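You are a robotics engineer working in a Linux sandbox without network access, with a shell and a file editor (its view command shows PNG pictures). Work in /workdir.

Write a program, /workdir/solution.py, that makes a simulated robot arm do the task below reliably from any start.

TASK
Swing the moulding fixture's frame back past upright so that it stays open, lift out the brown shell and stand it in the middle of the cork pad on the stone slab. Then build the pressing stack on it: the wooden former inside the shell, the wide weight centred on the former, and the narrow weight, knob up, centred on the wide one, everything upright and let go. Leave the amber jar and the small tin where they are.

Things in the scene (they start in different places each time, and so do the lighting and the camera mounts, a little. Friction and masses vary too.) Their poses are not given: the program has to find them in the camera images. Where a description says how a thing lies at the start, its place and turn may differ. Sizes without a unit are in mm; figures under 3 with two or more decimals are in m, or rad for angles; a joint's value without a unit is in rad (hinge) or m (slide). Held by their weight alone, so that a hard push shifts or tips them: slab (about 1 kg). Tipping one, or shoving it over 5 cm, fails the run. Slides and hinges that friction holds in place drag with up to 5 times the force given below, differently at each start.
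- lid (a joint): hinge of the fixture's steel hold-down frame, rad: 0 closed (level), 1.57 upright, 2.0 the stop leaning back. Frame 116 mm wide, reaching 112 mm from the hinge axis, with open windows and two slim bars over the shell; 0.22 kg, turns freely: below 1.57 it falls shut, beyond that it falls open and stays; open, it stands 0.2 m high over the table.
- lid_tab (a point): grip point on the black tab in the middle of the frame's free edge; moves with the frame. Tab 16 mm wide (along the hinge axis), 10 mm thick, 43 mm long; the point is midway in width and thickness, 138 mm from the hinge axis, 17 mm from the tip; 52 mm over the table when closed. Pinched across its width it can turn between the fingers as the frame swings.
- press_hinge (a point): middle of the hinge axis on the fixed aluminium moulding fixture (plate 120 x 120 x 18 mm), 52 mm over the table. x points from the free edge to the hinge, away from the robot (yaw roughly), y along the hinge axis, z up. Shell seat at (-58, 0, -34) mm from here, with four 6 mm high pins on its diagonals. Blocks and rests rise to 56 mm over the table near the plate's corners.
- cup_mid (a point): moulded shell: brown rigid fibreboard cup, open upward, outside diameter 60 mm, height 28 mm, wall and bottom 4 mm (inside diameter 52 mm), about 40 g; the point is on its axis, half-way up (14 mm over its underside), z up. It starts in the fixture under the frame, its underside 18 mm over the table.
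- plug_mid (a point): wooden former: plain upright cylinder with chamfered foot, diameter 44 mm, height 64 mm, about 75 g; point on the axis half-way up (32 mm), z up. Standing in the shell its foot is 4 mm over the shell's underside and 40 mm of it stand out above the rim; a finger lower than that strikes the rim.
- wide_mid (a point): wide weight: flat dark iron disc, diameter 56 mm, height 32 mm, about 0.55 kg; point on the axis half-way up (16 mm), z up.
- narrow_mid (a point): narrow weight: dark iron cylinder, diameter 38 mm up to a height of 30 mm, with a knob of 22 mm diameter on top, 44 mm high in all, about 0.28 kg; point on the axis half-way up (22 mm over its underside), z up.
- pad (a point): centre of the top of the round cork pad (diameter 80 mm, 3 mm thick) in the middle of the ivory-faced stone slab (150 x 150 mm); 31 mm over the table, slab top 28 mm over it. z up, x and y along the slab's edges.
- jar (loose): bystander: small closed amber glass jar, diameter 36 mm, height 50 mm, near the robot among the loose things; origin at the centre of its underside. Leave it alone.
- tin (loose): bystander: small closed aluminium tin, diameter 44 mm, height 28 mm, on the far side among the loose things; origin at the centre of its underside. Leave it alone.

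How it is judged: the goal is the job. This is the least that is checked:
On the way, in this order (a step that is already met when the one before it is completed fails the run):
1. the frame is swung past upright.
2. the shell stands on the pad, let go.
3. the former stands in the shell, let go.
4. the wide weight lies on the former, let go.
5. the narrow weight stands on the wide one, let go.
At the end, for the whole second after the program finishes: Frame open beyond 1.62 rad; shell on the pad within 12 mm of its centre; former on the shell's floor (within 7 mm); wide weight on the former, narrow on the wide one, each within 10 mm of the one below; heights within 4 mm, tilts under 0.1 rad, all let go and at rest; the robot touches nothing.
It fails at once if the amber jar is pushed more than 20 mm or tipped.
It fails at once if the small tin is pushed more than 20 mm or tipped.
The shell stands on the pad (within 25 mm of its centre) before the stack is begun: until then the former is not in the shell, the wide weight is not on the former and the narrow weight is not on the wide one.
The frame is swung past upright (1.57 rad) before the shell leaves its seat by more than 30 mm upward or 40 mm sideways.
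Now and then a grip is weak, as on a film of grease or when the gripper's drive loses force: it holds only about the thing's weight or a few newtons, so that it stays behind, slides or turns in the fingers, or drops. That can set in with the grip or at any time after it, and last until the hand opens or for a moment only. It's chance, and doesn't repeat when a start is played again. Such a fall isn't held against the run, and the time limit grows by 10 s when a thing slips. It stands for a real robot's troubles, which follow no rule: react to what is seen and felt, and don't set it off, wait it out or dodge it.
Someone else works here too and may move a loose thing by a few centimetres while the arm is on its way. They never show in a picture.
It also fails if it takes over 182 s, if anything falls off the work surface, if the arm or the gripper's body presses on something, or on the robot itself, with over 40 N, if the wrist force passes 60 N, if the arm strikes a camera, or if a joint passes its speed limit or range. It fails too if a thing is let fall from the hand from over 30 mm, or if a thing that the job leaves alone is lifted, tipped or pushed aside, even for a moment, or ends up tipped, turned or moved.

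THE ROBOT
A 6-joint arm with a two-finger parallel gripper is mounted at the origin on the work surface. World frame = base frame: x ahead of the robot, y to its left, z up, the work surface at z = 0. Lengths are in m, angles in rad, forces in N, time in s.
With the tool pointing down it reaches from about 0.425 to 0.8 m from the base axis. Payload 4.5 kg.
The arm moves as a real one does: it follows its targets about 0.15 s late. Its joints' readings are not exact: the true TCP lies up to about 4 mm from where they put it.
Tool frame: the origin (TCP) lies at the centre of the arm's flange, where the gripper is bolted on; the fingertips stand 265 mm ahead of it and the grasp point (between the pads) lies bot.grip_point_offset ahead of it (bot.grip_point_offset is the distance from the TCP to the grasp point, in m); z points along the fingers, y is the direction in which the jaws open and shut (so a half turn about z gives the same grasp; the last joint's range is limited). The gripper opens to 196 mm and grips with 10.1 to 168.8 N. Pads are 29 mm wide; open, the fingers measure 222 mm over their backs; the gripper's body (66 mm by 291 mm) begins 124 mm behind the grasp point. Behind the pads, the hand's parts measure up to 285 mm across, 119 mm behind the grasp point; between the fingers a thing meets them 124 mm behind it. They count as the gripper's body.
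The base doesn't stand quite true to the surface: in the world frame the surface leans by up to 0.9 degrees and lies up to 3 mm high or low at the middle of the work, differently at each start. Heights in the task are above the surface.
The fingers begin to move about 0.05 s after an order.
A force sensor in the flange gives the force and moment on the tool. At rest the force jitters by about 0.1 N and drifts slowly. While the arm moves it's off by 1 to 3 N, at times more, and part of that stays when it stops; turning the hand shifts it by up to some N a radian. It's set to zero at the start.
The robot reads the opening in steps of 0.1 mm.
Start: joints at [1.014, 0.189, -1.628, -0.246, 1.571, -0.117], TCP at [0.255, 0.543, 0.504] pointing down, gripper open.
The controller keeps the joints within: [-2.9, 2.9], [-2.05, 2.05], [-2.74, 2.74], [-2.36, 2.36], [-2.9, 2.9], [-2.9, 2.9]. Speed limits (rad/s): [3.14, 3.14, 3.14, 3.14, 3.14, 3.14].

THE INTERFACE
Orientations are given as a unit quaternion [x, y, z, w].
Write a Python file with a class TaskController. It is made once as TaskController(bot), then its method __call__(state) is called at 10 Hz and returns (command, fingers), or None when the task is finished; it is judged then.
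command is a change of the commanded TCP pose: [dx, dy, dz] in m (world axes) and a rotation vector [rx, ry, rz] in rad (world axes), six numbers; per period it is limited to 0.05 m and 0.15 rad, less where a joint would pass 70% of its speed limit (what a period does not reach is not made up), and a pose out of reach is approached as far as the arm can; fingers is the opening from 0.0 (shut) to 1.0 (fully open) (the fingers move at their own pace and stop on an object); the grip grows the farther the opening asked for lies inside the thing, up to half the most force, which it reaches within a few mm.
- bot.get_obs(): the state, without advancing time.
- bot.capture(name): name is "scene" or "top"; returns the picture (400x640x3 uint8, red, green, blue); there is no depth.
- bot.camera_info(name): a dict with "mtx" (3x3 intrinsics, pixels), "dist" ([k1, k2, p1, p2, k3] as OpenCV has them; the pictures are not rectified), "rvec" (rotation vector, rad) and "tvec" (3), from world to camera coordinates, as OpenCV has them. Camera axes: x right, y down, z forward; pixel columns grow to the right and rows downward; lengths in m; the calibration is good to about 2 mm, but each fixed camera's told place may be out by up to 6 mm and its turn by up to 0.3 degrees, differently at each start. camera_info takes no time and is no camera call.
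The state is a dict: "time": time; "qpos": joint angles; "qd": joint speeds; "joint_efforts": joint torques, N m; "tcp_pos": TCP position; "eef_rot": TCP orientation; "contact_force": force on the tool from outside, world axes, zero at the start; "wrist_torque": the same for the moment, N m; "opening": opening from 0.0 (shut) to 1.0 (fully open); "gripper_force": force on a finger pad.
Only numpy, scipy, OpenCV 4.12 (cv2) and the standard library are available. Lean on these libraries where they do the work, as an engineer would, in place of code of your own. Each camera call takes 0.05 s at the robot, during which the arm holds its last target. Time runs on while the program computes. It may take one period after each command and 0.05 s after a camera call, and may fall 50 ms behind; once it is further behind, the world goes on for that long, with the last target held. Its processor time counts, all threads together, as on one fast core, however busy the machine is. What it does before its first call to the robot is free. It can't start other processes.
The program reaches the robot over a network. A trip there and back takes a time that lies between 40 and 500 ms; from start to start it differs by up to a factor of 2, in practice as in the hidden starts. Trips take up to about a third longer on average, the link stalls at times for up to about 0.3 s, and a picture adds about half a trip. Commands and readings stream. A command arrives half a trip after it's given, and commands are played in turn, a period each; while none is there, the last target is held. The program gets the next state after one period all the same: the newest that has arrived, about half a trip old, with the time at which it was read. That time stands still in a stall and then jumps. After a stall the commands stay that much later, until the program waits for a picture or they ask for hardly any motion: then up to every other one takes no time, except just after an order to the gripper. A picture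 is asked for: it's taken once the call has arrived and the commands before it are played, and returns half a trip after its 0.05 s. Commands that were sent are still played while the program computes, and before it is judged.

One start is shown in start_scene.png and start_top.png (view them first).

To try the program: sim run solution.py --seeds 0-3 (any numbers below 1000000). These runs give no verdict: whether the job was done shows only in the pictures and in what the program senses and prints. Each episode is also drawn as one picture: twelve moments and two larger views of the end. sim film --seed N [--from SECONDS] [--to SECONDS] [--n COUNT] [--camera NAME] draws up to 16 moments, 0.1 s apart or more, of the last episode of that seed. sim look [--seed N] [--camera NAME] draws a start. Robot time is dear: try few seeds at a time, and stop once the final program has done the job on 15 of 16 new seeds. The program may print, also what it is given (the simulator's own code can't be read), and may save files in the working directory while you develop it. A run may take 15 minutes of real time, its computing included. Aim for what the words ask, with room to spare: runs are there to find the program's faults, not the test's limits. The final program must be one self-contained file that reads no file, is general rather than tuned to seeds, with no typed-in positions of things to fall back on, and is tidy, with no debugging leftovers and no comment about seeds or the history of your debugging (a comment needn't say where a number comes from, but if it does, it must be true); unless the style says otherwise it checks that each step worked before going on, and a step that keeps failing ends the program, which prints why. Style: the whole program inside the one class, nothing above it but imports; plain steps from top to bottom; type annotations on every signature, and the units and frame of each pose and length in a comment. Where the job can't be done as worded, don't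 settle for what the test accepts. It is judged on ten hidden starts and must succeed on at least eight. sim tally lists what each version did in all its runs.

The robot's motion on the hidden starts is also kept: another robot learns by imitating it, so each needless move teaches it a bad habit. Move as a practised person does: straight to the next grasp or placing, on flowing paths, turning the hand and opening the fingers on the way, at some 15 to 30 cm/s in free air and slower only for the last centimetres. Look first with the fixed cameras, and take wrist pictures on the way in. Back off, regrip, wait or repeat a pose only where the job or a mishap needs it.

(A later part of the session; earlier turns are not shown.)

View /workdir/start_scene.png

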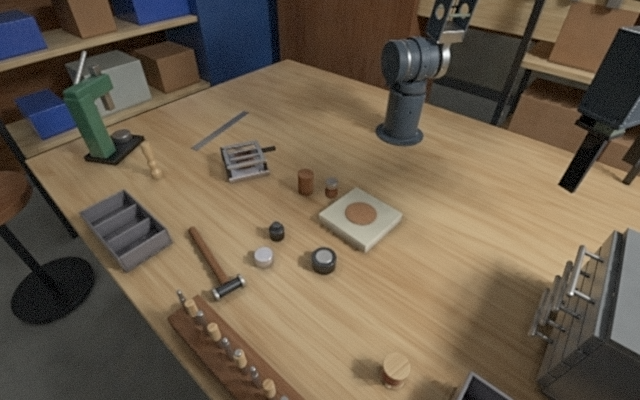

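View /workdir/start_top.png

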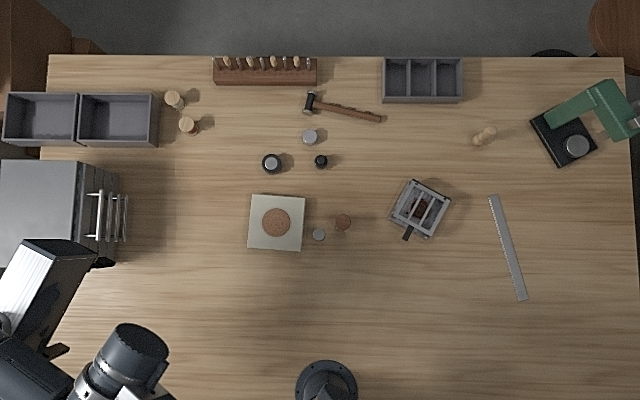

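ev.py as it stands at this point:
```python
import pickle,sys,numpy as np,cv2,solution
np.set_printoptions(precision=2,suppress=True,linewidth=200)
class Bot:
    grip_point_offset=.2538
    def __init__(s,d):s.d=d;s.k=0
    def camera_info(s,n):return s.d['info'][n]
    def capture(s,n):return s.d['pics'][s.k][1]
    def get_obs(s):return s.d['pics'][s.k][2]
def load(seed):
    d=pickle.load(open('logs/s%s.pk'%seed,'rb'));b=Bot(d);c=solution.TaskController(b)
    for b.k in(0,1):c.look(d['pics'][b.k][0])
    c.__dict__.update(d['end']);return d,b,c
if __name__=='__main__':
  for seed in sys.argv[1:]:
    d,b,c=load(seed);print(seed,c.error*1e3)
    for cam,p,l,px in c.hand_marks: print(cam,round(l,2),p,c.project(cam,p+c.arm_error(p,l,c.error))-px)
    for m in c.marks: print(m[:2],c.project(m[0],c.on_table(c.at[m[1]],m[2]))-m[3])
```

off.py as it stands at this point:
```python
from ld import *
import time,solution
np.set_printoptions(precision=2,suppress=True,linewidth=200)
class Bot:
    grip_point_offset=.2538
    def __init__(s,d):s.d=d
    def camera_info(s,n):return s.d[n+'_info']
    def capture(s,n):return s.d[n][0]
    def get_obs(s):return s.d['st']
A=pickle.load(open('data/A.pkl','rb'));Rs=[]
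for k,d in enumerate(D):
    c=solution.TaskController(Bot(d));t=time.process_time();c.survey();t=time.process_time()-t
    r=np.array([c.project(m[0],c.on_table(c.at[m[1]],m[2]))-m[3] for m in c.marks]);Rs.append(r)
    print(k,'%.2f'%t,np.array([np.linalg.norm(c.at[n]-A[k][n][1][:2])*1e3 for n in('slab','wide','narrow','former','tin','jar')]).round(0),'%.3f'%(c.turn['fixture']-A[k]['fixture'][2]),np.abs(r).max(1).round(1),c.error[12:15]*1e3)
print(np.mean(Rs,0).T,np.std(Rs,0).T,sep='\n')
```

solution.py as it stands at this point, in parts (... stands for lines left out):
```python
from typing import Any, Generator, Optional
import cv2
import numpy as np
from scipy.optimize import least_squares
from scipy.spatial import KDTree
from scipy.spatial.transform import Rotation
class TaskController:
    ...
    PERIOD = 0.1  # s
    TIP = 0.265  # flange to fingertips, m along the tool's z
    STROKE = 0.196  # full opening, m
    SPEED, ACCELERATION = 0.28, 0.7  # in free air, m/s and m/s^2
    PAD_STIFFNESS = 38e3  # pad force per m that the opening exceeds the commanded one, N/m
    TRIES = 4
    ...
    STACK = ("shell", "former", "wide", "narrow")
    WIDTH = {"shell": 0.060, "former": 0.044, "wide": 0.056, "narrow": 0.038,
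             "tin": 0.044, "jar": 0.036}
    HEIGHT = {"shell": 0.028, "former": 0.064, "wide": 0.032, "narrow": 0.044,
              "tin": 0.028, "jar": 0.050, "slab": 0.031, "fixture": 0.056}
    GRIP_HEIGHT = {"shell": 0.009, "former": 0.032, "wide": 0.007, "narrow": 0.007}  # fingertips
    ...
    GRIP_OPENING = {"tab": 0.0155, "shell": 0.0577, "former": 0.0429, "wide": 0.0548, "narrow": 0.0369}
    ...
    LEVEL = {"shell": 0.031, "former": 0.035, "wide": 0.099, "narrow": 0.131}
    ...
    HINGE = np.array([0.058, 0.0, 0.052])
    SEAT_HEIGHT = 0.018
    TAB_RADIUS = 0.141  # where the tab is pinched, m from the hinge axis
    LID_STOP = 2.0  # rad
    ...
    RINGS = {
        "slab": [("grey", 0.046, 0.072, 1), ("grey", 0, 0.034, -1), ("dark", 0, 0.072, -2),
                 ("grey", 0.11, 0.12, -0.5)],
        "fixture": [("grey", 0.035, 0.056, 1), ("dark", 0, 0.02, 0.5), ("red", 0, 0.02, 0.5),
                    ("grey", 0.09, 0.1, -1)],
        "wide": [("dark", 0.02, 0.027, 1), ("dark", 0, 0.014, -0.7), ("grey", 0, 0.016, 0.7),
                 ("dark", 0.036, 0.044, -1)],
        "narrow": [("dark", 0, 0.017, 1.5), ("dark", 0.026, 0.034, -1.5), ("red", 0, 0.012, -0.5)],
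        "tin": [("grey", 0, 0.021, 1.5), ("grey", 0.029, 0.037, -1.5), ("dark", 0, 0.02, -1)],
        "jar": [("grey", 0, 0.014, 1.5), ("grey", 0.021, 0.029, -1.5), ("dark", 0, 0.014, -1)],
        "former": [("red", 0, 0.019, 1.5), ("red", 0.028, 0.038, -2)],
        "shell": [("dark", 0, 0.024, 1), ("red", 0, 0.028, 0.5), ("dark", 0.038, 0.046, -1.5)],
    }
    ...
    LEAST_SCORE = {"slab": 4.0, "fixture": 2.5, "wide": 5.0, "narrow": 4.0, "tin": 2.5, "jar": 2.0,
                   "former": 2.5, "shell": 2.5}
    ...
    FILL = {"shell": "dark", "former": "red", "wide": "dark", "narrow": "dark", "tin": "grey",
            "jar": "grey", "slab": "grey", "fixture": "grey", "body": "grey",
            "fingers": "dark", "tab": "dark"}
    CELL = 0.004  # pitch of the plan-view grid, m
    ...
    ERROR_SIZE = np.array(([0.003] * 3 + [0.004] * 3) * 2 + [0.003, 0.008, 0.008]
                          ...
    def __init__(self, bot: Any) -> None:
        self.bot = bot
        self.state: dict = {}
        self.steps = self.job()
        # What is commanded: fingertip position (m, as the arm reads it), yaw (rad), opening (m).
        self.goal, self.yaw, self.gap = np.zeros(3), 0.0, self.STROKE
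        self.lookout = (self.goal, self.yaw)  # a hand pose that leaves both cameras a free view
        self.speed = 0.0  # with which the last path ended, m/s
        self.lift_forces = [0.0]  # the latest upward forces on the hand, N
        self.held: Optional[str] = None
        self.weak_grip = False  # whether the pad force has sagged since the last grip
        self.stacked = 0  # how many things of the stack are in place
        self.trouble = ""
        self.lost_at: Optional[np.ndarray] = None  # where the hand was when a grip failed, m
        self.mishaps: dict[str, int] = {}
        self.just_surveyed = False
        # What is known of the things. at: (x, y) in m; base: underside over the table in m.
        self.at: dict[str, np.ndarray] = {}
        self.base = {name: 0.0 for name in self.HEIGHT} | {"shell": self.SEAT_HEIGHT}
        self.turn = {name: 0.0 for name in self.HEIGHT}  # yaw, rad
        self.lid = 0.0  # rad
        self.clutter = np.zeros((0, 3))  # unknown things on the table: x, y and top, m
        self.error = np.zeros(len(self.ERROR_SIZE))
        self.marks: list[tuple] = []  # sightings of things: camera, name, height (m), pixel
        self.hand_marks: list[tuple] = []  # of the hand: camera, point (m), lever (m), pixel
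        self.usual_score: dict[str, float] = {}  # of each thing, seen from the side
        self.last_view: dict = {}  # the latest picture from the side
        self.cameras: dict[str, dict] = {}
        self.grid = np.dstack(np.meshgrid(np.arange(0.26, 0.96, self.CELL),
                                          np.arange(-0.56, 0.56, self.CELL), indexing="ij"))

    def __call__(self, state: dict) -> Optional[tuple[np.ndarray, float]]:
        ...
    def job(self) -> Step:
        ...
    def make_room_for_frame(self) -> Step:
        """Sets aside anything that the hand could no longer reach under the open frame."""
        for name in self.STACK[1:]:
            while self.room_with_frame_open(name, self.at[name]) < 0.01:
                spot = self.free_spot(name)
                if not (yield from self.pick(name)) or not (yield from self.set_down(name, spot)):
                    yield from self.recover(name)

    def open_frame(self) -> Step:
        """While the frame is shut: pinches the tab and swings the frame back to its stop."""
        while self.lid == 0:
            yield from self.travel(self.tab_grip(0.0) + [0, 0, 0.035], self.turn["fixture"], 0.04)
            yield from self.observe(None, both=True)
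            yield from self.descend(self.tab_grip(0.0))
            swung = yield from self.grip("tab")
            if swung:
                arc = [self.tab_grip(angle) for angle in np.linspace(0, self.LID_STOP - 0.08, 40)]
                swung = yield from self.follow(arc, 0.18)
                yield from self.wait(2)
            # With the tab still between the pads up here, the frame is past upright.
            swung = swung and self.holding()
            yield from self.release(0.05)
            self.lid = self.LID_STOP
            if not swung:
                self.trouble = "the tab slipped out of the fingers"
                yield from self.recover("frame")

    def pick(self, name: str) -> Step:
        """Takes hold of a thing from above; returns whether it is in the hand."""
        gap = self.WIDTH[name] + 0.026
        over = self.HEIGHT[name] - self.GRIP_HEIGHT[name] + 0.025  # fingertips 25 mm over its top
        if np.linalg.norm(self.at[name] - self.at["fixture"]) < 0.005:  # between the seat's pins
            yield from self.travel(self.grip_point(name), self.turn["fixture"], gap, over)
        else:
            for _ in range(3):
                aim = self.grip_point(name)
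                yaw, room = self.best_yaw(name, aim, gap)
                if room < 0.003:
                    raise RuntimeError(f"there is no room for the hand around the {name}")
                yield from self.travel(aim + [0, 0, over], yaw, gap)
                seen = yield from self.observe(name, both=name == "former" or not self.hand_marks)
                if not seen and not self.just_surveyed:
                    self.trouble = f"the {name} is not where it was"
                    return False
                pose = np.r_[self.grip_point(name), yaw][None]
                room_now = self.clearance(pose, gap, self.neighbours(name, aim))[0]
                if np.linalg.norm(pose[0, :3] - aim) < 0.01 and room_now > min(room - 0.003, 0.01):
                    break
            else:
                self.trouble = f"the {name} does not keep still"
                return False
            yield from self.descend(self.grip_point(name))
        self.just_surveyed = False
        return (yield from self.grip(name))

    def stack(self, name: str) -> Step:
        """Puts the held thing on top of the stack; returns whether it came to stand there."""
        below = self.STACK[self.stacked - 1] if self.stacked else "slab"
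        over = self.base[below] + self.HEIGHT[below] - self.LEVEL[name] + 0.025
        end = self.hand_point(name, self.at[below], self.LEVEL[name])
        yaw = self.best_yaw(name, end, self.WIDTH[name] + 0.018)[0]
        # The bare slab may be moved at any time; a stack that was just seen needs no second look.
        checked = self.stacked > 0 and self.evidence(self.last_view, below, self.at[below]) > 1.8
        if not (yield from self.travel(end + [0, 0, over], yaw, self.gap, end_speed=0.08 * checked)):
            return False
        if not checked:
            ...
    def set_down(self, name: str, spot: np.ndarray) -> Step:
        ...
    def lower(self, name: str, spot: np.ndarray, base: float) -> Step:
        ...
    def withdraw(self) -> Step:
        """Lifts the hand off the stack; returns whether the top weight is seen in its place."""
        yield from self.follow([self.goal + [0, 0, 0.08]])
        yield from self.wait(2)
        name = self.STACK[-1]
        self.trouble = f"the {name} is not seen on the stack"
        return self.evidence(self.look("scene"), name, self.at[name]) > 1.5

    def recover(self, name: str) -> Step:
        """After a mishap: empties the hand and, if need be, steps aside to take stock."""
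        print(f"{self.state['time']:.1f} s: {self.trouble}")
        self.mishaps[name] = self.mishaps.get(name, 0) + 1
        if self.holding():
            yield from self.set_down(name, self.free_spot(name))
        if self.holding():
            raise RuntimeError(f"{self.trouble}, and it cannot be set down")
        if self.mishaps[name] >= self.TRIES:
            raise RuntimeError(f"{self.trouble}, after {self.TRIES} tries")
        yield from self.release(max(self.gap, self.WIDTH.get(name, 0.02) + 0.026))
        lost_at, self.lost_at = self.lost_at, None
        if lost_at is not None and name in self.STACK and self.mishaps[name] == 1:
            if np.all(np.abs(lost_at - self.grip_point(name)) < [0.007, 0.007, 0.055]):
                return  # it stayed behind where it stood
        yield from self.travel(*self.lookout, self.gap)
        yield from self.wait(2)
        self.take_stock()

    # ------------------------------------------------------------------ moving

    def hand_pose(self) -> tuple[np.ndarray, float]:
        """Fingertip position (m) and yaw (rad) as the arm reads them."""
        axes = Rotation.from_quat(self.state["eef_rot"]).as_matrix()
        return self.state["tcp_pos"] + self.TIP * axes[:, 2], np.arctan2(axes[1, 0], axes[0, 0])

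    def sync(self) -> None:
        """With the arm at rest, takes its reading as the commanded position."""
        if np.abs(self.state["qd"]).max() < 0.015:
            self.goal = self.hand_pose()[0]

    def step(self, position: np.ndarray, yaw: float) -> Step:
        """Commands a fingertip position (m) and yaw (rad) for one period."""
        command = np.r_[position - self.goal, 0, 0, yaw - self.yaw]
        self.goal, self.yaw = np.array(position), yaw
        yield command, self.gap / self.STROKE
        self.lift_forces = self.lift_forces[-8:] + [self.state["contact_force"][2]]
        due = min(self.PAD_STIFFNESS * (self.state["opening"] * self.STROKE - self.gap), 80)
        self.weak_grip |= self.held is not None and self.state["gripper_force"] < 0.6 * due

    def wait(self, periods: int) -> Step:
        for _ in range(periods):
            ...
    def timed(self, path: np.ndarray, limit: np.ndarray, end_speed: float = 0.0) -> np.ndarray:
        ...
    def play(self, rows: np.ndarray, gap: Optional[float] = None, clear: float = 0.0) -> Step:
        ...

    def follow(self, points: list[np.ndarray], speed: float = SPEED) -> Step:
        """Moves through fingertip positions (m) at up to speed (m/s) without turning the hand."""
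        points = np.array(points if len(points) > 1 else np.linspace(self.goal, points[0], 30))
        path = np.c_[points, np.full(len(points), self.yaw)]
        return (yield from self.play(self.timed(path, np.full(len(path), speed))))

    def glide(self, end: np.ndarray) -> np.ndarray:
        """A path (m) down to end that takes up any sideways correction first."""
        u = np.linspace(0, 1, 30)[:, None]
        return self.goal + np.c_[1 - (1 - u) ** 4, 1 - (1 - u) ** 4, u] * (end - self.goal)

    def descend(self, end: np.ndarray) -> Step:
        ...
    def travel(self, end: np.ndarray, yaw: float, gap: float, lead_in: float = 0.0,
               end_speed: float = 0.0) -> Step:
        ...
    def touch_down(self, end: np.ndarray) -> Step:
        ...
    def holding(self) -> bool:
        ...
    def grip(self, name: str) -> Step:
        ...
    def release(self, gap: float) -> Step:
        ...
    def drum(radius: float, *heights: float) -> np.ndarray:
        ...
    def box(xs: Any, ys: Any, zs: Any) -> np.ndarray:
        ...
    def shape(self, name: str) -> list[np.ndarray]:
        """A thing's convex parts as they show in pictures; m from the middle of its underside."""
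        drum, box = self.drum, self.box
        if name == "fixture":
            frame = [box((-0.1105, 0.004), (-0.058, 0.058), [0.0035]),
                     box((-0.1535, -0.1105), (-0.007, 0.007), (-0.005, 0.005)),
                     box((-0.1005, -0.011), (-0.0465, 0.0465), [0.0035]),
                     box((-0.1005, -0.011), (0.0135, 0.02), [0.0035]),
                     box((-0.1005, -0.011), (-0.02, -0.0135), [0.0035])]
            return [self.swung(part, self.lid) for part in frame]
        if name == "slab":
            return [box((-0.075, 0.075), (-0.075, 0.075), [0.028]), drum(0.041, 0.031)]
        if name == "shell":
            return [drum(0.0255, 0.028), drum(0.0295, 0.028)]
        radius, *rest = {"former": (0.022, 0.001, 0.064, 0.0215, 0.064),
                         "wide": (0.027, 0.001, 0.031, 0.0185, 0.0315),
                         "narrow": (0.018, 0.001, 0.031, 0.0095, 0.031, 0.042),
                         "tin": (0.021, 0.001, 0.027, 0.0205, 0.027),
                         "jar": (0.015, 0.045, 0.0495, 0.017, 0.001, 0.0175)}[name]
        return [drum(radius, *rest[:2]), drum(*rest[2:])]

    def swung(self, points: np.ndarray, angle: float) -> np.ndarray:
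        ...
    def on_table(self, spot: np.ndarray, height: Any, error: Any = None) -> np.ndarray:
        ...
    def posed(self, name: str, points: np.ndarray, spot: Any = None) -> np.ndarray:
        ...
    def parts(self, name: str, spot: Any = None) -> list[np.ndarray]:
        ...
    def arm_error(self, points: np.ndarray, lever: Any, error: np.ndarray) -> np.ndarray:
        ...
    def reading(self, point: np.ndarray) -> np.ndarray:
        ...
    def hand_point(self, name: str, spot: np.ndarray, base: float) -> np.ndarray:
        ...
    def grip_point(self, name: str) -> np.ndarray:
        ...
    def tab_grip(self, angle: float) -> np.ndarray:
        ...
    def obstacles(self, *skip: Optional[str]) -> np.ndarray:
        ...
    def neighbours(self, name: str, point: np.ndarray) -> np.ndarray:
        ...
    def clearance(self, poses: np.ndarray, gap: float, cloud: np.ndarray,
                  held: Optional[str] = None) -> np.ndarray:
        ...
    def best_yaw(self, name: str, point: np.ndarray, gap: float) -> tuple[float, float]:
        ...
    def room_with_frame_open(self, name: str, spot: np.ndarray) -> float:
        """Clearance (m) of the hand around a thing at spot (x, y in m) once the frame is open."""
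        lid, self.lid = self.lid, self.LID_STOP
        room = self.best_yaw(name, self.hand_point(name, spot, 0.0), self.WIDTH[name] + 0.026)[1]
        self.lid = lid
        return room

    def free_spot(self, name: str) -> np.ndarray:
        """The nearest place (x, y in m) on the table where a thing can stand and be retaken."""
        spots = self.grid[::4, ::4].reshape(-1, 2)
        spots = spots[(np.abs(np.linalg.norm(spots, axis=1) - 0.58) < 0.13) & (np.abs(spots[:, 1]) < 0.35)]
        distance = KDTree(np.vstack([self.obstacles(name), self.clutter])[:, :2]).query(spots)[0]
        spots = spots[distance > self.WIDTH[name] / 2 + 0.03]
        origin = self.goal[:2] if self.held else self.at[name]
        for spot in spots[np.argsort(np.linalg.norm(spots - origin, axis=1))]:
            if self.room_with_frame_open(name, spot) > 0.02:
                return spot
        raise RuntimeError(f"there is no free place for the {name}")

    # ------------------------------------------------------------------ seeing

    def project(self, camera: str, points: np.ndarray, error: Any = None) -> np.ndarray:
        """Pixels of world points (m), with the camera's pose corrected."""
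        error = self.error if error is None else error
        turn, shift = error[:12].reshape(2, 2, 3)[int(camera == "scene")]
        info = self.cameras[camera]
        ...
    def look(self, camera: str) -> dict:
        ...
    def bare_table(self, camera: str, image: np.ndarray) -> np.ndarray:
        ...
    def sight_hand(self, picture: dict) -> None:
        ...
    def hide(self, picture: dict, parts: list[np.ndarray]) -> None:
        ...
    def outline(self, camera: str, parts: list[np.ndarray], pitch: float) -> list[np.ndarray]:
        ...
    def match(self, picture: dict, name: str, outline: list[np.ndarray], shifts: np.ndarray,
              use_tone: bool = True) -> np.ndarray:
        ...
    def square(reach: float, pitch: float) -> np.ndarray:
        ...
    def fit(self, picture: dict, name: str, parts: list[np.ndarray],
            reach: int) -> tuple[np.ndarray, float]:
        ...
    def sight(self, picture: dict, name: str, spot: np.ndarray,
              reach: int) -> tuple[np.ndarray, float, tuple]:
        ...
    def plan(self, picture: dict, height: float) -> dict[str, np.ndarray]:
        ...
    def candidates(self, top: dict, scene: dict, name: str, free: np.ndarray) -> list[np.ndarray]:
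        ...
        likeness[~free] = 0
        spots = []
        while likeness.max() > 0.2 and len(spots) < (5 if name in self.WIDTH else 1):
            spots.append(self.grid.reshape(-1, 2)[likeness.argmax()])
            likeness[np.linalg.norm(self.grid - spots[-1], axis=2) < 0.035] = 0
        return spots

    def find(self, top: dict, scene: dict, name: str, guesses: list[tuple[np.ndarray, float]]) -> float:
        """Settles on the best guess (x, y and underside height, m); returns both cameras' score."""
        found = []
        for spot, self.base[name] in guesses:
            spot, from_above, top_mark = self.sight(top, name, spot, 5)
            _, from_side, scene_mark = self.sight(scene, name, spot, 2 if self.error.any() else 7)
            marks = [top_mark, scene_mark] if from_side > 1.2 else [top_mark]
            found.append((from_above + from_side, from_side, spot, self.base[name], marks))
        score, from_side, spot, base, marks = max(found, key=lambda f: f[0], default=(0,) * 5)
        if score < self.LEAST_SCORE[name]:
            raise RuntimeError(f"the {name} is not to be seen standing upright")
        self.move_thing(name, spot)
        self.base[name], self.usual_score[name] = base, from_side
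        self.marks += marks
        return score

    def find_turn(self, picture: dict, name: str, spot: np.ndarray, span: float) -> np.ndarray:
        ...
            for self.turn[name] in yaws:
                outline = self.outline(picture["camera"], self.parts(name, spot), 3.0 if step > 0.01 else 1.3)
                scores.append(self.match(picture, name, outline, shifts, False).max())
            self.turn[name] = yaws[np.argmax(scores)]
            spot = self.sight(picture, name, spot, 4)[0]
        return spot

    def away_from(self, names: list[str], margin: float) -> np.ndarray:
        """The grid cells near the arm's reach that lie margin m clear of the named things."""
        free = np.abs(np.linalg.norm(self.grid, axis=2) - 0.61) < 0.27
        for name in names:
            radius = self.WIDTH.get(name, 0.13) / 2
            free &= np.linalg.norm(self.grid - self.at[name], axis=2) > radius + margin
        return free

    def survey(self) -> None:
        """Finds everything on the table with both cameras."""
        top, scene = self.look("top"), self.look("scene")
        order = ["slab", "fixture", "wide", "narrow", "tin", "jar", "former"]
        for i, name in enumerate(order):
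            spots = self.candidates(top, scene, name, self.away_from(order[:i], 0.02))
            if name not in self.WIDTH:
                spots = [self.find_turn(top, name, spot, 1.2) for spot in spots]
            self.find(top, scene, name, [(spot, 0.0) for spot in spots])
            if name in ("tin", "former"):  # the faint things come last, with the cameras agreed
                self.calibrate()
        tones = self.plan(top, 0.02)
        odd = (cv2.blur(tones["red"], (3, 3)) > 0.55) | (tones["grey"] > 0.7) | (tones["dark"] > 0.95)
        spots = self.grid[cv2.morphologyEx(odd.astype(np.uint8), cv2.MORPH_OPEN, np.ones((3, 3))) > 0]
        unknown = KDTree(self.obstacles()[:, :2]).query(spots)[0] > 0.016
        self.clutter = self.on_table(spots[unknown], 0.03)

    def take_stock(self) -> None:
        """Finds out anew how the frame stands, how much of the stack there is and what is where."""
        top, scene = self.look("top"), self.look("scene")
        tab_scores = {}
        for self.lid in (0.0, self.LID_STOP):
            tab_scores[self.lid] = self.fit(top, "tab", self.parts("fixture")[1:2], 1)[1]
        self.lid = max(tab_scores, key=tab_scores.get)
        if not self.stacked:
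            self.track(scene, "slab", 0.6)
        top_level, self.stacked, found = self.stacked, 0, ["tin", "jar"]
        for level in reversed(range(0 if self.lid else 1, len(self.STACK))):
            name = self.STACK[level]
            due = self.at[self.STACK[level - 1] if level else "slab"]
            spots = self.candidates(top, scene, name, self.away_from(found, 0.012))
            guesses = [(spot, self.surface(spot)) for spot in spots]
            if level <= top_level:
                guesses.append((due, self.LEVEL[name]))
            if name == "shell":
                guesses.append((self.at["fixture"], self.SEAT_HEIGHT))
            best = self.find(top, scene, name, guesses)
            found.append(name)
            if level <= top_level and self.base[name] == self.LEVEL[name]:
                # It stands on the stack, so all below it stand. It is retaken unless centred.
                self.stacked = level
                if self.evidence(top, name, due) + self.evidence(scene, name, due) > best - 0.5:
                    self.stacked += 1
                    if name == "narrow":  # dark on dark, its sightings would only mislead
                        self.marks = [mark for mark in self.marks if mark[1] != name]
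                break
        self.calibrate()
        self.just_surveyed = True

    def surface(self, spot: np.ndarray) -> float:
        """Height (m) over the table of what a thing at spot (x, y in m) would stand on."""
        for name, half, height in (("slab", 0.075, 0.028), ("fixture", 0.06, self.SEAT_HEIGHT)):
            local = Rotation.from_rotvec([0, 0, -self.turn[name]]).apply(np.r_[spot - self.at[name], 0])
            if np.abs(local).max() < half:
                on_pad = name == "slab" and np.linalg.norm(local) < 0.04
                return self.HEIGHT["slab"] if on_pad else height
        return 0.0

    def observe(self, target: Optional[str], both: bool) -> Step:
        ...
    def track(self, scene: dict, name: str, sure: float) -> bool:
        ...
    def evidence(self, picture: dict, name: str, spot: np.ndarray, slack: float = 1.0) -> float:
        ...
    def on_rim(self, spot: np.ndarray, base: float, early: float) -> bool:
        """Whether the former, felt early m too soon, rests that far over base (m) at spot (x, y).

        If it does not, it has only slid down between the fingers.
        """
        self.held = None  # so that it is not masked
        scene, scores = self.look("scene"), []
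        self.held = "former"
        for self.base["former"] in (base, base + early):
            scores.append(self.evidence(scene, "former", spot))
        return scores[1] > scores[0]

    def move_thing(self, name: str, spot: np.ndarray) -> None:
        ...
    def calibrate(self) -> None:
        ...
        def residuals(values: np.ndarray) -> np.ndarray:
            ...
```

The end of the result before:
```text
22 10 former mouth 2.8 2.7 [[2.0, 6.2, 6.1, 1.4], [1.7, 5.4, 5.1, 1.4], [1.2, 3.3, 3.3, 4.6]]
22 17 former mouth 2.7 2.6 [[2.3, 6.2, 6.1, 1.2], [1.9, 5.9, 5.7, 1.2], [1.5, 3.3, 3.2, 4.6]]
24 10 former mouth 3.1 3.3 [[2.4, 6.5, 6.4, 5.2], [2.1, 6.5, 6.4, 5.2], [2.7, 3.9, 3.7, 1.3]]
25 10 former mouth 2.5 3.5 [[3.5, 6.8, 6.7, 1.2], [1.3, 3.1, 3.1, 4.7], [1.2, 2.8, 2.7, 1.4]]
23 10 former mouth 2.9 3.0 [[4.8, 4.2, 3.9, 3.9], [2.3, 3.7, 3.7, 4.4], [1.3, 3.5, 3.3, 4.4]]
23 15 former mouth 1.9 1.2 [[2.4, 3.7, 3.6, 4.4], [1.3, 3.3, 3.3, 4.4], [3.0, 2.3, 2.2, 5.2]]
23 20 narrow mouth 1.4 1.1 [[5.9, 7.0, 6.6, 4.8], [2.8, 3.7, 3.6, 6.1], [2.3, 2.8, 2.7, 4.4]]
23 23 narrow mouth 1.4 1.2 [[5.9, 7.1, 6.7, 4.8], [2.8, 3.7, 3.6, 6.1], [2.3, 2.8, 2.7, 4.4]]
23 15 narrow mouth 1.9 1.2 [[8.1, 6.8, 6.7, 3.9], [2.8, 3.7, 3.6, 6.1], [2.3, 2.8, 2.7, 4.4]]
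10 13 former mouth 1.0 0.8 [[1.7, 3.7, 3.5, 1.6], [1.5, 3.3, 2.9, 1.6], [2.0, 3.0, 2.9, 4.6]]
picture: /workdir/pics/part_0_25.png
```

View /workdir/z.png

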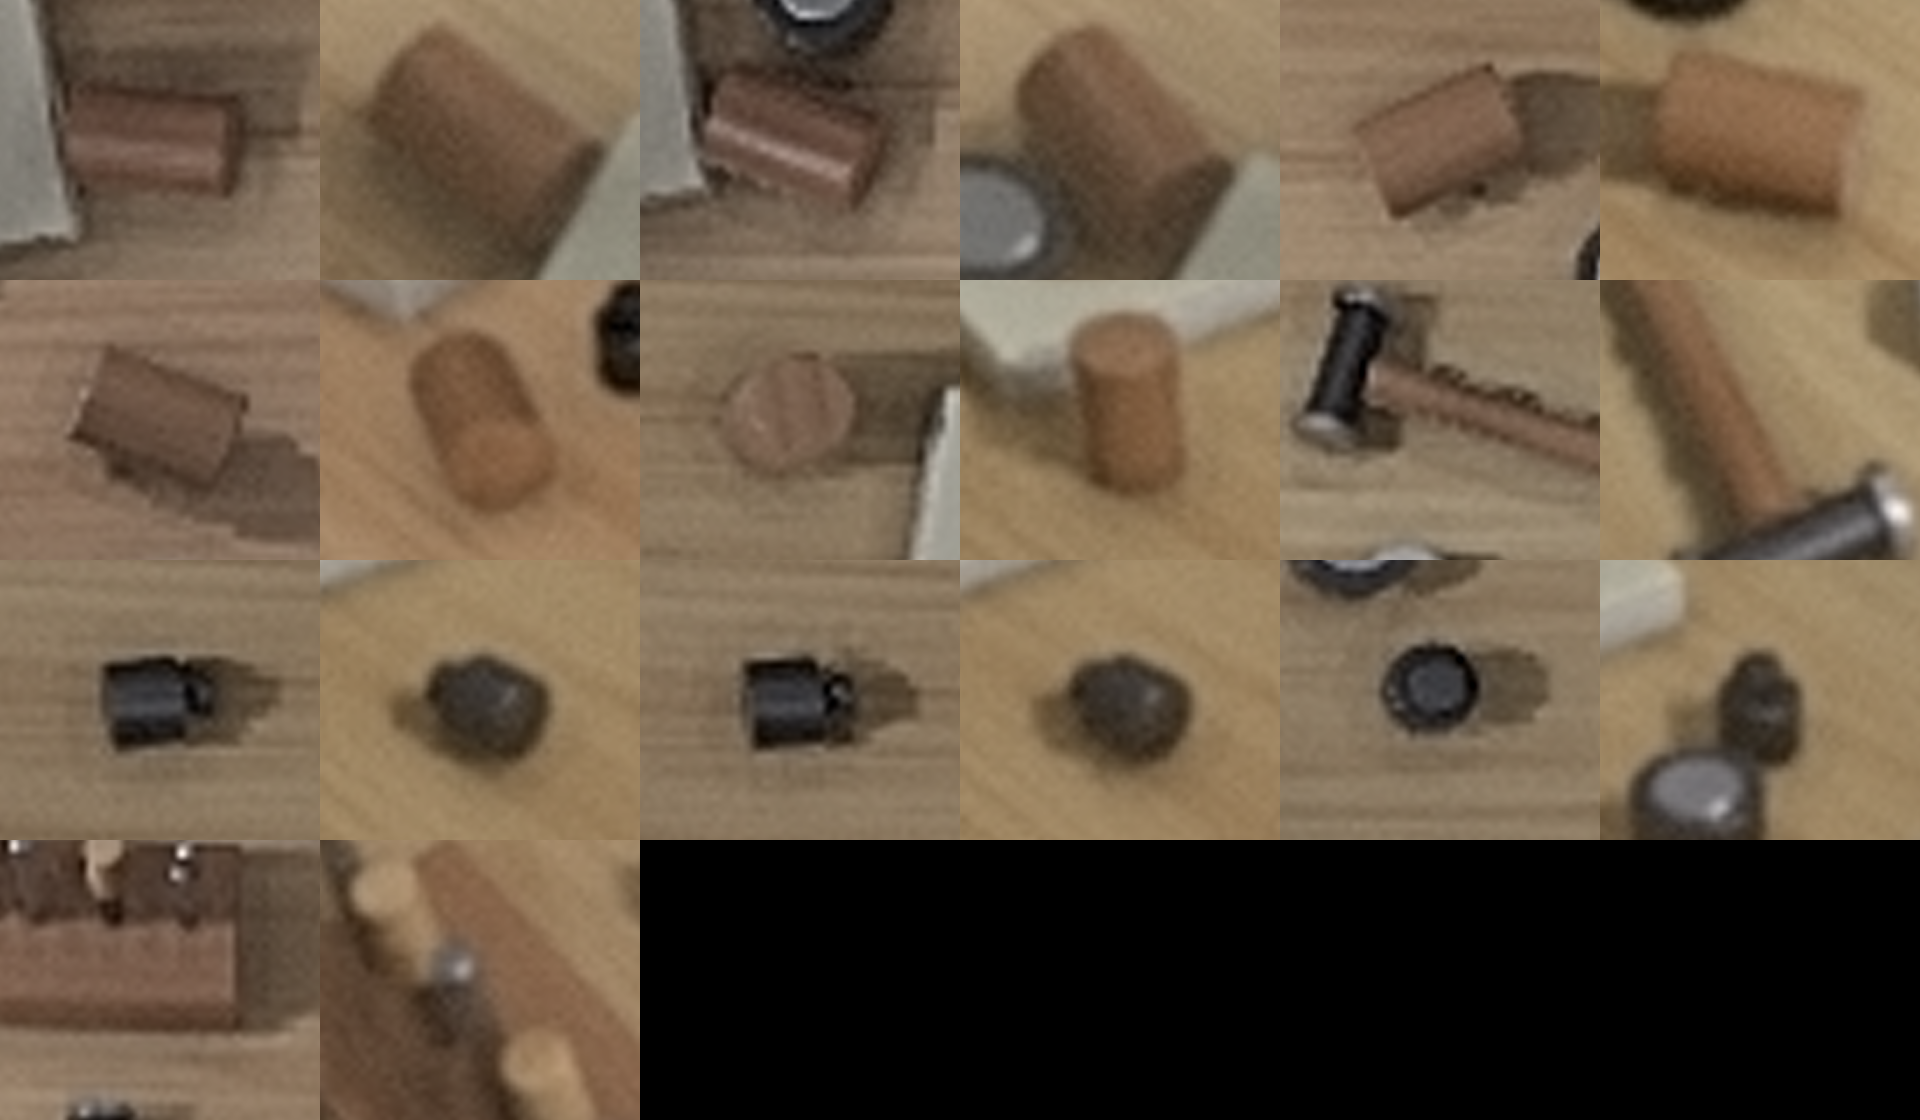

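```bash
cd /workdir; python3 - <<'E'
exec(open('ed.py').read())
rep('''        yield from self.wait(2)
        self.take_stock()
''','''        yield from self.wait(2)
        self.take_stock()
        for fallen in sorted(self.lying):
            if not (yield from self.stand_up(fallen)):
                yield from self.release(self.WIDTH[fallen] + 0.026)
                yield from self.lean_hand(0.0)
                yield from self.recover(fallen)
                return

    def stand_up(self, name: str) -> Step:
        """Turns a thing that lies on its side back onto its foot; returns whether that worked.

        It is laid across the arm's reach, retaken with the hand leaning toward its top, and
        comes upright as the hand leans over to the other side.
        """
        radius, heading, gap = self.WIDTH[name] / 2, self.turn[name], self.WIDTH[name] + 0.026
        side = 1 if np.cos(heading) > 0 else -1  # the top lies along the tool's x axis or against it
        yaw = np.arctan(np.tan(heading))
        spot = self.at[name] + 0.003 * np.array([np.cos(heading), np.sin(heading)])
        tips = self.reading(self.on_table(spot, self.base[name] + radius - 0.005))
        if self.clearance(np.r_[tips, yaw][None], gap, self.neighbours(name, tips))[0] < 0.002:
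            raise RuntimeError(f"there is no room for the hand around the fallen {name}")
        yield from self.travel(tips, yaw, gap, 0.05)
        spot, yaw = self.turning_place(name)
        tips = self.reading(self.on_table(spot, radius - 0.005))
        self.trouble = f"the {name} could not be stood up"
        if not ((yield from self.grip(name))
                and (yield from self.travel(tips + [0, 0, 0.03], yaw, self.gap, end_speed=0.08))
                and (yield from self.touch_down(tips)) is not None):
            return False
        yield from self.release(self.WIDTH[name] + 0.014)
        yield from self.lean_hand(side * np.pi / 4)
        if not ((yield from self.grip(name)) and (yield from self.follow([self.goal + [0, 0, 0.04]]))):
            return False
        yield from self.lean_hand(-side * np.pi / 4)
        yield from self.wait(4)
        self.weak_grip = True  # how far its foot sticks out is known only roughly
        standing = self.reading(self.on_table(spot, self.HEIGHT[name] / 2 - 0.005))
        if (yield from self.touch_down(np.r_[self.goal[:2], standing[2]])) is None or not self.holding():
            return False
        yield from self.release(gap)
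        yield from self.lean_hand(0.0)
        self.lying.remove(name)
        self.move_thing(name, spot + side * 0.006 * np.array([np.cos(yaw), np.sin(yaw)]))
        self.base[name], self.just_surveyed = 0.0, False
        self.usual_score[name] = self.LEAST_SCORE[name] * 0.9
        return True
''')
between('    def step(self','        yield command','''    def step(self, position: np.ndarray, yaw: float, lean: Optional[float] = None) -> Step:
        """Commands a fingertip position (m), yaw and lean (rad) for one period."""
        lean = self.lean if lean is None else lean
        old, new = (Rotation.from_euler("yz", angles) for angles in ([self.lean, self.yaw], [lean, yaw]))
        stem = [0, 0, self.TIP]  # fingertips to flange, m, with the hand straight down
        command = np.r_[position + new.apply(stem) - self.goal - old.apply(stem),
                        (new * old.inv()).as_rotvec()]
        self.goal, self.yaw, self.lean = np.array(position), yaw, lean
''')
rep('''        due = min(self.PAD_STIFFNESS * (self.state["opening"] * self.STROKE - self.gap), 80)
        self.weak_grip |= self.held is not None and self.state["gripper_force"] < 0.6 * due
''','''        due = min(self.PAD_STIFFNESS * (self.state["opening"] * self.STROKE - self.gap), 27)
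        self.weak_grip |= self.held is not None and self.state["gripper_force"] < 0.7 * due
''')
rep('''    def glide(''','''    def lean_hand(self, lean: float) -> Step:
        """Leans the hand to lean (rad) about the line between the pads."""
        pad = [0, 0, self.TIP - self.bot.grip_point_offset]  # fingertips to grasp point, m
        pivot = self.goal + Rotation.from_euler("yz", [self.lean, self.yaw]).apply(pad)
        u = np.linspace(0, 1, int(abs(lean - self.lean) / 0.06) + 2)[1:]
        for angle in self.lean + (lean - self.lean) * (3 * u ** 2 - 2 * u ** 3):
            tips = pivot - Rotation.from_euler("yz", [angle, self.yaw]).apply(pad)
            yield from self.step(tips, self.yaw, angle)

    def glide(''')
rep('''        self.lookout = (''','''        self.lean = 0.0  # of the hand about the jaws' axis, the flange toward the tool's x; rad
        self.lookout = (''')
rep('''        self.lid = 0.0  # rad
''','''        self.lying: set[str] = set()  # fallen things; their yaw points from foot to top
        self.lid = 0.0  # rad
''')
rep('''        return [drum(radius, *rest[:2]), drum(*rest[2:])]
''','''        parts = [drum(radius, *rest[:2]), drum(*rest[2:])]
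        if name in self.lying:
            if name == "former":  # only its chamfer tells its foot from its top
                parts = [np.vstack([drum(0.019, 0), drum(0.022, 0.003, 0.064)])]
            middle, over = [0, 0, self.HEIGHT[name] / 2], Rotation.from_rotvec([0, np.pi / 2, 0])
            parts = [over.apply(part - middle) + [0, 0, self.WIDTH[name] / 2] for part in parts]
        return parts
''')
between('    def free_spot(','    # ------------------------------------------------------------------ seeing','''    def free_spots(self, name: str, margin: float) -> np.ndarray:
        """Places (x, y in m) in easy reach with margin m around a thing, nearest to it first."""
        spots = self.grid[::4, ::4].reshape(-1, 2)
        spots = spots[(np.abs(np.linalg.norm(spots, axis=1) - 0.57) < 0.12) & (np.abs(spots[:, 1]) < 0.3)]
        distance = KDTree(np.vstack([self.obstacles(name), self.clutter])[:, :2]).query(spots)[0]
        spots = spots[distance > self.WIDTH[name] / 2 + margin]
        origin = self.goal[:2] if self.held else self.at[name]
        return spots[np.argsort(np.linalg.norm(spots - origin, axis=1))]

    def parking_place(self, name: str) -> np.ndarray:
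        """The nearest place (x, y in m) on the table where a thing can stand and be retaken."""
        for spot in self.free_spots(name, 0.03):
            if self.room_with_frame_open(name, spot) > 0.02:
                return spot
        raise RuntimeError(f"there is no free place for the {name}")

    def turning_place(self, name: str) -> tuple[np.ndarray, float]:
        """The nearest place (x, y in m) where the hand can lean both ways, and its yaw (rad)."""
        cloud = self.obstacles(name)
        for spot in self.free_spots(name, 0.04):
            bearing = np.arctan2(spot[1], spot[0])
            yaw = bearing + np.copysign(np.pi / 2, self.yaw - bearing)
            tips = self.on_table(spot, 0.012)
            # The obstacles as the leaning hand sees them: m, x and y the hand's, z up along it.
            seen = np.vstack([Rotation.from_euler("yz", [lean, yaw]).inv().apply(cloud - tips)
                              for lean in np.linspace(-np.pi / 4, np.pi / 4, 5)])
            in_wrists_way = (seen[:, 2] > 0.27) & (np.abs(seen[:, 0]) < 0.09)
            room = self.clearance(np.zeros((1, 4)), self.WIDTH[name] + 0.026, seen)[0]
            if room > 0.012 and not in_wrists_way.any():
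                return spot, yaw
        raise RuntimeError(f"there is no room to stand the {name} up")

''')
s=s.replace('self.free_spot(name)','self.parking_place(name)')
between('    def find(self','    def away_from(','''    def pose_thing(self, name: str, base: float, heading: Optional[float]) -> None:
        """Sets a thing base m over the table: standing, or lying with its top toward heading (rad)."""
        self.base[name] = base
        self.lying.discard(name)
        if heading is not None:
            self.lying.add(name)
            self.turn[name] = heading

    def find(self, top: dict, scene: dict, name: str, guesses: list[tuple]) -> float:
        """Settles on the guess that both cameras bear out best; returns its score.

        A guess is a place (x, y in m), a height over the table (m) and a heading (rad) if lying.
        """
        found = []
        for spot, base, heading in guesses:
            self.pose_thing(name, base, heading)
            spot, from_above, top_mark = self.sight(top, name, spot, 5)
            _, from_side, scene_mark = self.sight(scene, name, spot, 2 if self.error.any() else 7)
            marks = [top_mark, scene_mark] if from_side > 1.2 else [top_mark]
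            score = from_above + from_side - 0.5 * (heading is not None)  # in doubt, it stands
            found.append((score, from_side, spot, base, heading, marks))
        if not found or max(entry[0] for entry in found) < self.LEAST_SCORE[name]:
            raise RuntimeError(f"the {name} is not to be seen in a pose that it can be taken from")
        score, self.usual_score[name], spot, base, heading, marks = max(found, key=lambda entry: entry[0])
        self.pose_thing(name, base, heading)
        self.move_thing(name, spot)
        self.marks += marks
        return score

    def find_turn(self, top: dict, name: str, spot: np.ndarray, span: float) -> np.ndarray:
        """Fits a thing's yaw, within span (rad) of straight ahead; returns its (x, y) in m."""
        self.turn[name] = 0.0
        for span, step, pitch, shifts in [(span, 0.06, 3.0, self.square(5, 1)),
                                          (0.05, 0.004, 1.3, self.square(0.5, 0.25))]:
            yaws, scores = self.turn[name] + np.arange(-span, span + step / 2, step), []
            for yaw in yaws:
                self.turn[name] = yaw
                outline = self.outline("top", self.parts(name, spot), pitch)
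                scores.append(self.match(top, name, outline, shifts, False).max())
            self.turn[name] = yaws[np.argmax(scores)]
            spot = self.sight(top, name, spot, 5)[0]
        return spot

''')
rep('[(spot, 0.0) for spot in spots])','[(spot, 0.0, None) for spot in spots])')
between('            spots = self.candidates(top, scene, name, self.away_from(found','            if level <= top_level and self.base','''            taken = found + ["shell"] * (0 < level and 0 < top_level)
            guesses = self.loose_guesses(top, scene, name, self.away_from(taken, 0.012))
            # A dark mouth shows that the shell is empty.
            empty = sum(self.evidence(view, "shell", self.at["shell"]) for view in (top, scene)) > 4.3
            if level <= top_level and not (name == "former" and empty):
                guesses.append((due, self.LEVEL[name], None))
            if name == "shell":
                guesses.append((self.at["fixture"], self.SEAT_HEIGHT, None))
            best = self.find(top, scene, name, guesses)
            found.append(name)
''')
rep('''    def surface(''','''    def loose_guesses(self, top: dict, scene: dict, name: str, free: np.ndarray) -> list[tuple]:
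        """Guesses, as find takes them, for a thing that may have fallen on the free grid cells."""
        spots = self.candidates(top, scene, name, free)
        guesses = [(spot, self.surface(spot), None) for spot in spots]
        for spot, base, _ in guesses[:2] if name in ("former", "narrow") else []:
            self.pose_thing(name, base, 0.0)
            spot = self.find_turn(top, name, spot, np.pi / 2)
            guesses += [(spot, base, self.turn[name] + flip) for flip in (0, np.pi)]
        return guesses

    def surface(''')
rep('''        for self.lid in (0.0, self.LID_STOP):
            tab_scores[self.lid] =''','''        for angle in (0.0, self.LID_STOP):
            self.lid = angle
            tab_scores[angle] =''')
rep('''        for self.base["former"] in (base, base + early):
''','''        for height in (base, base + early):
            self.base["former"] = height
''')
save()
E
cat > ev10.py <<'E'
from ev import *
import copy,time
for seed in sys.argv[1:]:
    d,b,c=load(seed);P=d['pics']
    for k in range(2,len(P)-1):
        if P[k][0]=='top' and P[k+1][0]=='scene' and P[k][3]==P[k+1][3]:
            c.lying=set();c.__dict__.update(copy.deepcopy(P[k][4]));b.capture=lambda n:P[k+(n=='scene')][1];b.k=k;t=time.process_time()
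            try:
                c.take_stock();print(seed,k,c.trouble,'| stacked',c.stacked,c.lid,{n:(round(c.turn[n],2),c.at[n].round(3)) for n in c.lying},[c.base[n] for n in c.STACK],'%.1fs'%(time.process_time()-t),[c.turning_place(n) for n in c.lying])
            except RuntimeError as e:print(seed,k,e)
E
python3 ev10.py 22 23 24 25 10 18; python3 off.py | tail -6 | cut -c1-120
```

```text
22 4 the shell slipped out of the fingers | stacked 0 2.0 {} [0.0, 0.0, 0.0, 0.0] 0.5s []
22 10 the former slipped out of the fingers | stacked 1 2.0 {'former': (np.float64(1.58), array([0.55, 0.24]))} [0.031, 0.0, 0.0, 0.0] 0.6s [(array([0.55, 0.21]), np.float64(1.933560586058055))]
22 13 the wide slipped out of the fingers | stacked 1 2.0 {'former': (np.float64(-1.46), array([0.55, 0.24]))} [0.031, 0.0, 0.0, 0.0] 0.7s [(array([0.55, 0.21]), np.float64(1.933560586058055))]
22 17 the wide did not seat | stacked 1 2.0 {'former': (np.float64(1.39), array([0.53, 0.23]))} [0.031, 0.0, 0.0, 0.0] 0.6s [(array([0.47, 0.21]), np.float64(1.9890206563741266))]
22 21 the fingers got no firm hold of the former | stacked 1 2.0 {'former': (np.float64(1.4), array([0.53, 0.23]))} [0.031, 0.0, 0.0, 0.0] 0.6s [(array([0.47, 0.21]), np.float64(1.9890206563741266))]
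22 25 the fingers got no firm hold of the former | stacked 1 2.0 {'former': (np.float64(1.4), array([0.53, 0.23]))} [0.031, 0.0, 0.0, 0.0] 0.5s [(array([0.47, 0.21]), np.float64(1.9890206563741266))]
23 4 the shell slipped out of the fingers | stacked 0 2.0 {} [0.0, 0.0, 0.0, 0.0] 0.7s []
23 10 the former slipped out of the fingers | stacked 1 2.0 {} [0.031, 0.0, 0.0, 0.0] 0.6s []
23 15 the wide slipped out of the fingers | stacked 2 2.0 {} [0.031, 0.035, 0.0, 0.0] 0.5s []
23 20 there is no room to stand the narrow up
23 23 there is no room to stand the narrow up
23 26 there is no room to stand the narrow up
24 4 the shell slipped out of the fingers | stacked 0 2.0 {} [0.0, 0.0, 0.0, 0.0] 0.9s []
24 10 the former slipped out of the fingers | stacked 1 2.0 {'former': (np.float64(-1.11), array([0.58, 0.13]))} [0.031, 0.0, 0.0, 0.0] 1.0s [(array([0.6 , 0.13]), np.float64(1.7823479551276296))]
24 16 the fingers got no firm hold of the former | stacked 1 2.0 {'former': (np.float64(-1.1), array([0.58, 0.13]))} [0.031, 0.0, 0.0, 0.0] 0.8s [(array([0.6 , 0.13]), np.float64(1.7823479551276296))]
24 22 the fingers got no firm hold of the former | stacked 1 2.0 {'former': (np.float64(-1.11), array([0.58, 0.13]))} [0.031, 0.0, 0.0, 0.0] 0.5s [(array([0.6 , 0.13]), np.float64(1.7823479551276296))]
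25 4 the shell slipped out of the fingers | stacked 0 2.0 {} [0.0, 0.0, 0.0, 0.0] 0.6s []
25 10 the former slipped out of the fingers | stacked 1 2.0 {'former': (np.float64(1.16), array([ 0.58, -0.14]))} [0.031, 0.0, 0.0, 0.0] 0.8s [(array([0.37, 0.29]), np.float64(2.229602362912374))]
25 14 the fingers got no firm hold of the former | stacked 1 2.0 {'former': (np.float64(1.17), array([ 0.58, -0.14]))} [0.031, 0.0, 0.0, 0.0] 0.6s [(array([0.37, 0.29]), np.float64(2.229602362912374))]
25 18 the fingers got no firm hold of the former | stacked 1 2.0 {'former': (np.float64(1.17), array([ 0.58, -0.14]))} [0.031, 0.0, 0.0, 0.0] 0.6s [(array([0.37, 0.29]), np.float64(2.229602362912374))]
10 13 the narrow is not seen on the stack | stacked 4 2.0 {} [0.031, 0.035, 0.099, 0.131] 0.3s []
18 5 the slab is not where it was | stacked 0 2.0 {} [0.0, 0.0, 0.0, 0.0] 0.7s []
30 0.58 [4. 4. 3. 4. 7. 4.] -0.007 [0.1 0.1 0.  0.  0.  0.1 0.1 0.2 0.3 0.2 0.2 0.3 0.2 0.1] [-0.63  5.19 -4.8 ]
31 0.57 [6. 7. 7. 6. 9. 7.] -0.001 [0.3 0.2 0.2 0.2 0.1 0.1 0.2 0.2 0.1 0.1 0.1 0.1 0.1 0.1] [1.31 3.39 4.1 ]
[[-0.07  0.   -0.07 -0.08  0.02 -0.    0.11  0.03  0.04  0.07  0.08  0.05 -0.12 -0.06]
 [-0.07 -0.11  0.07  0.03  0.02  0.03  0.07  0.18 -0.12 -0.05  0.02  0.11  0.   -0.16]]
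[[0.12 0.09 0.14 0.73 0.1  0.08 0.09 0.09 0.14 0.09 0.16 0.18 0.17 0.14]
 [0.09 0.14 0.15 0.73 0.09 0.13 0.09 0.15 0.15 0.17 0.14 0.21 0.15 0.32]]
```

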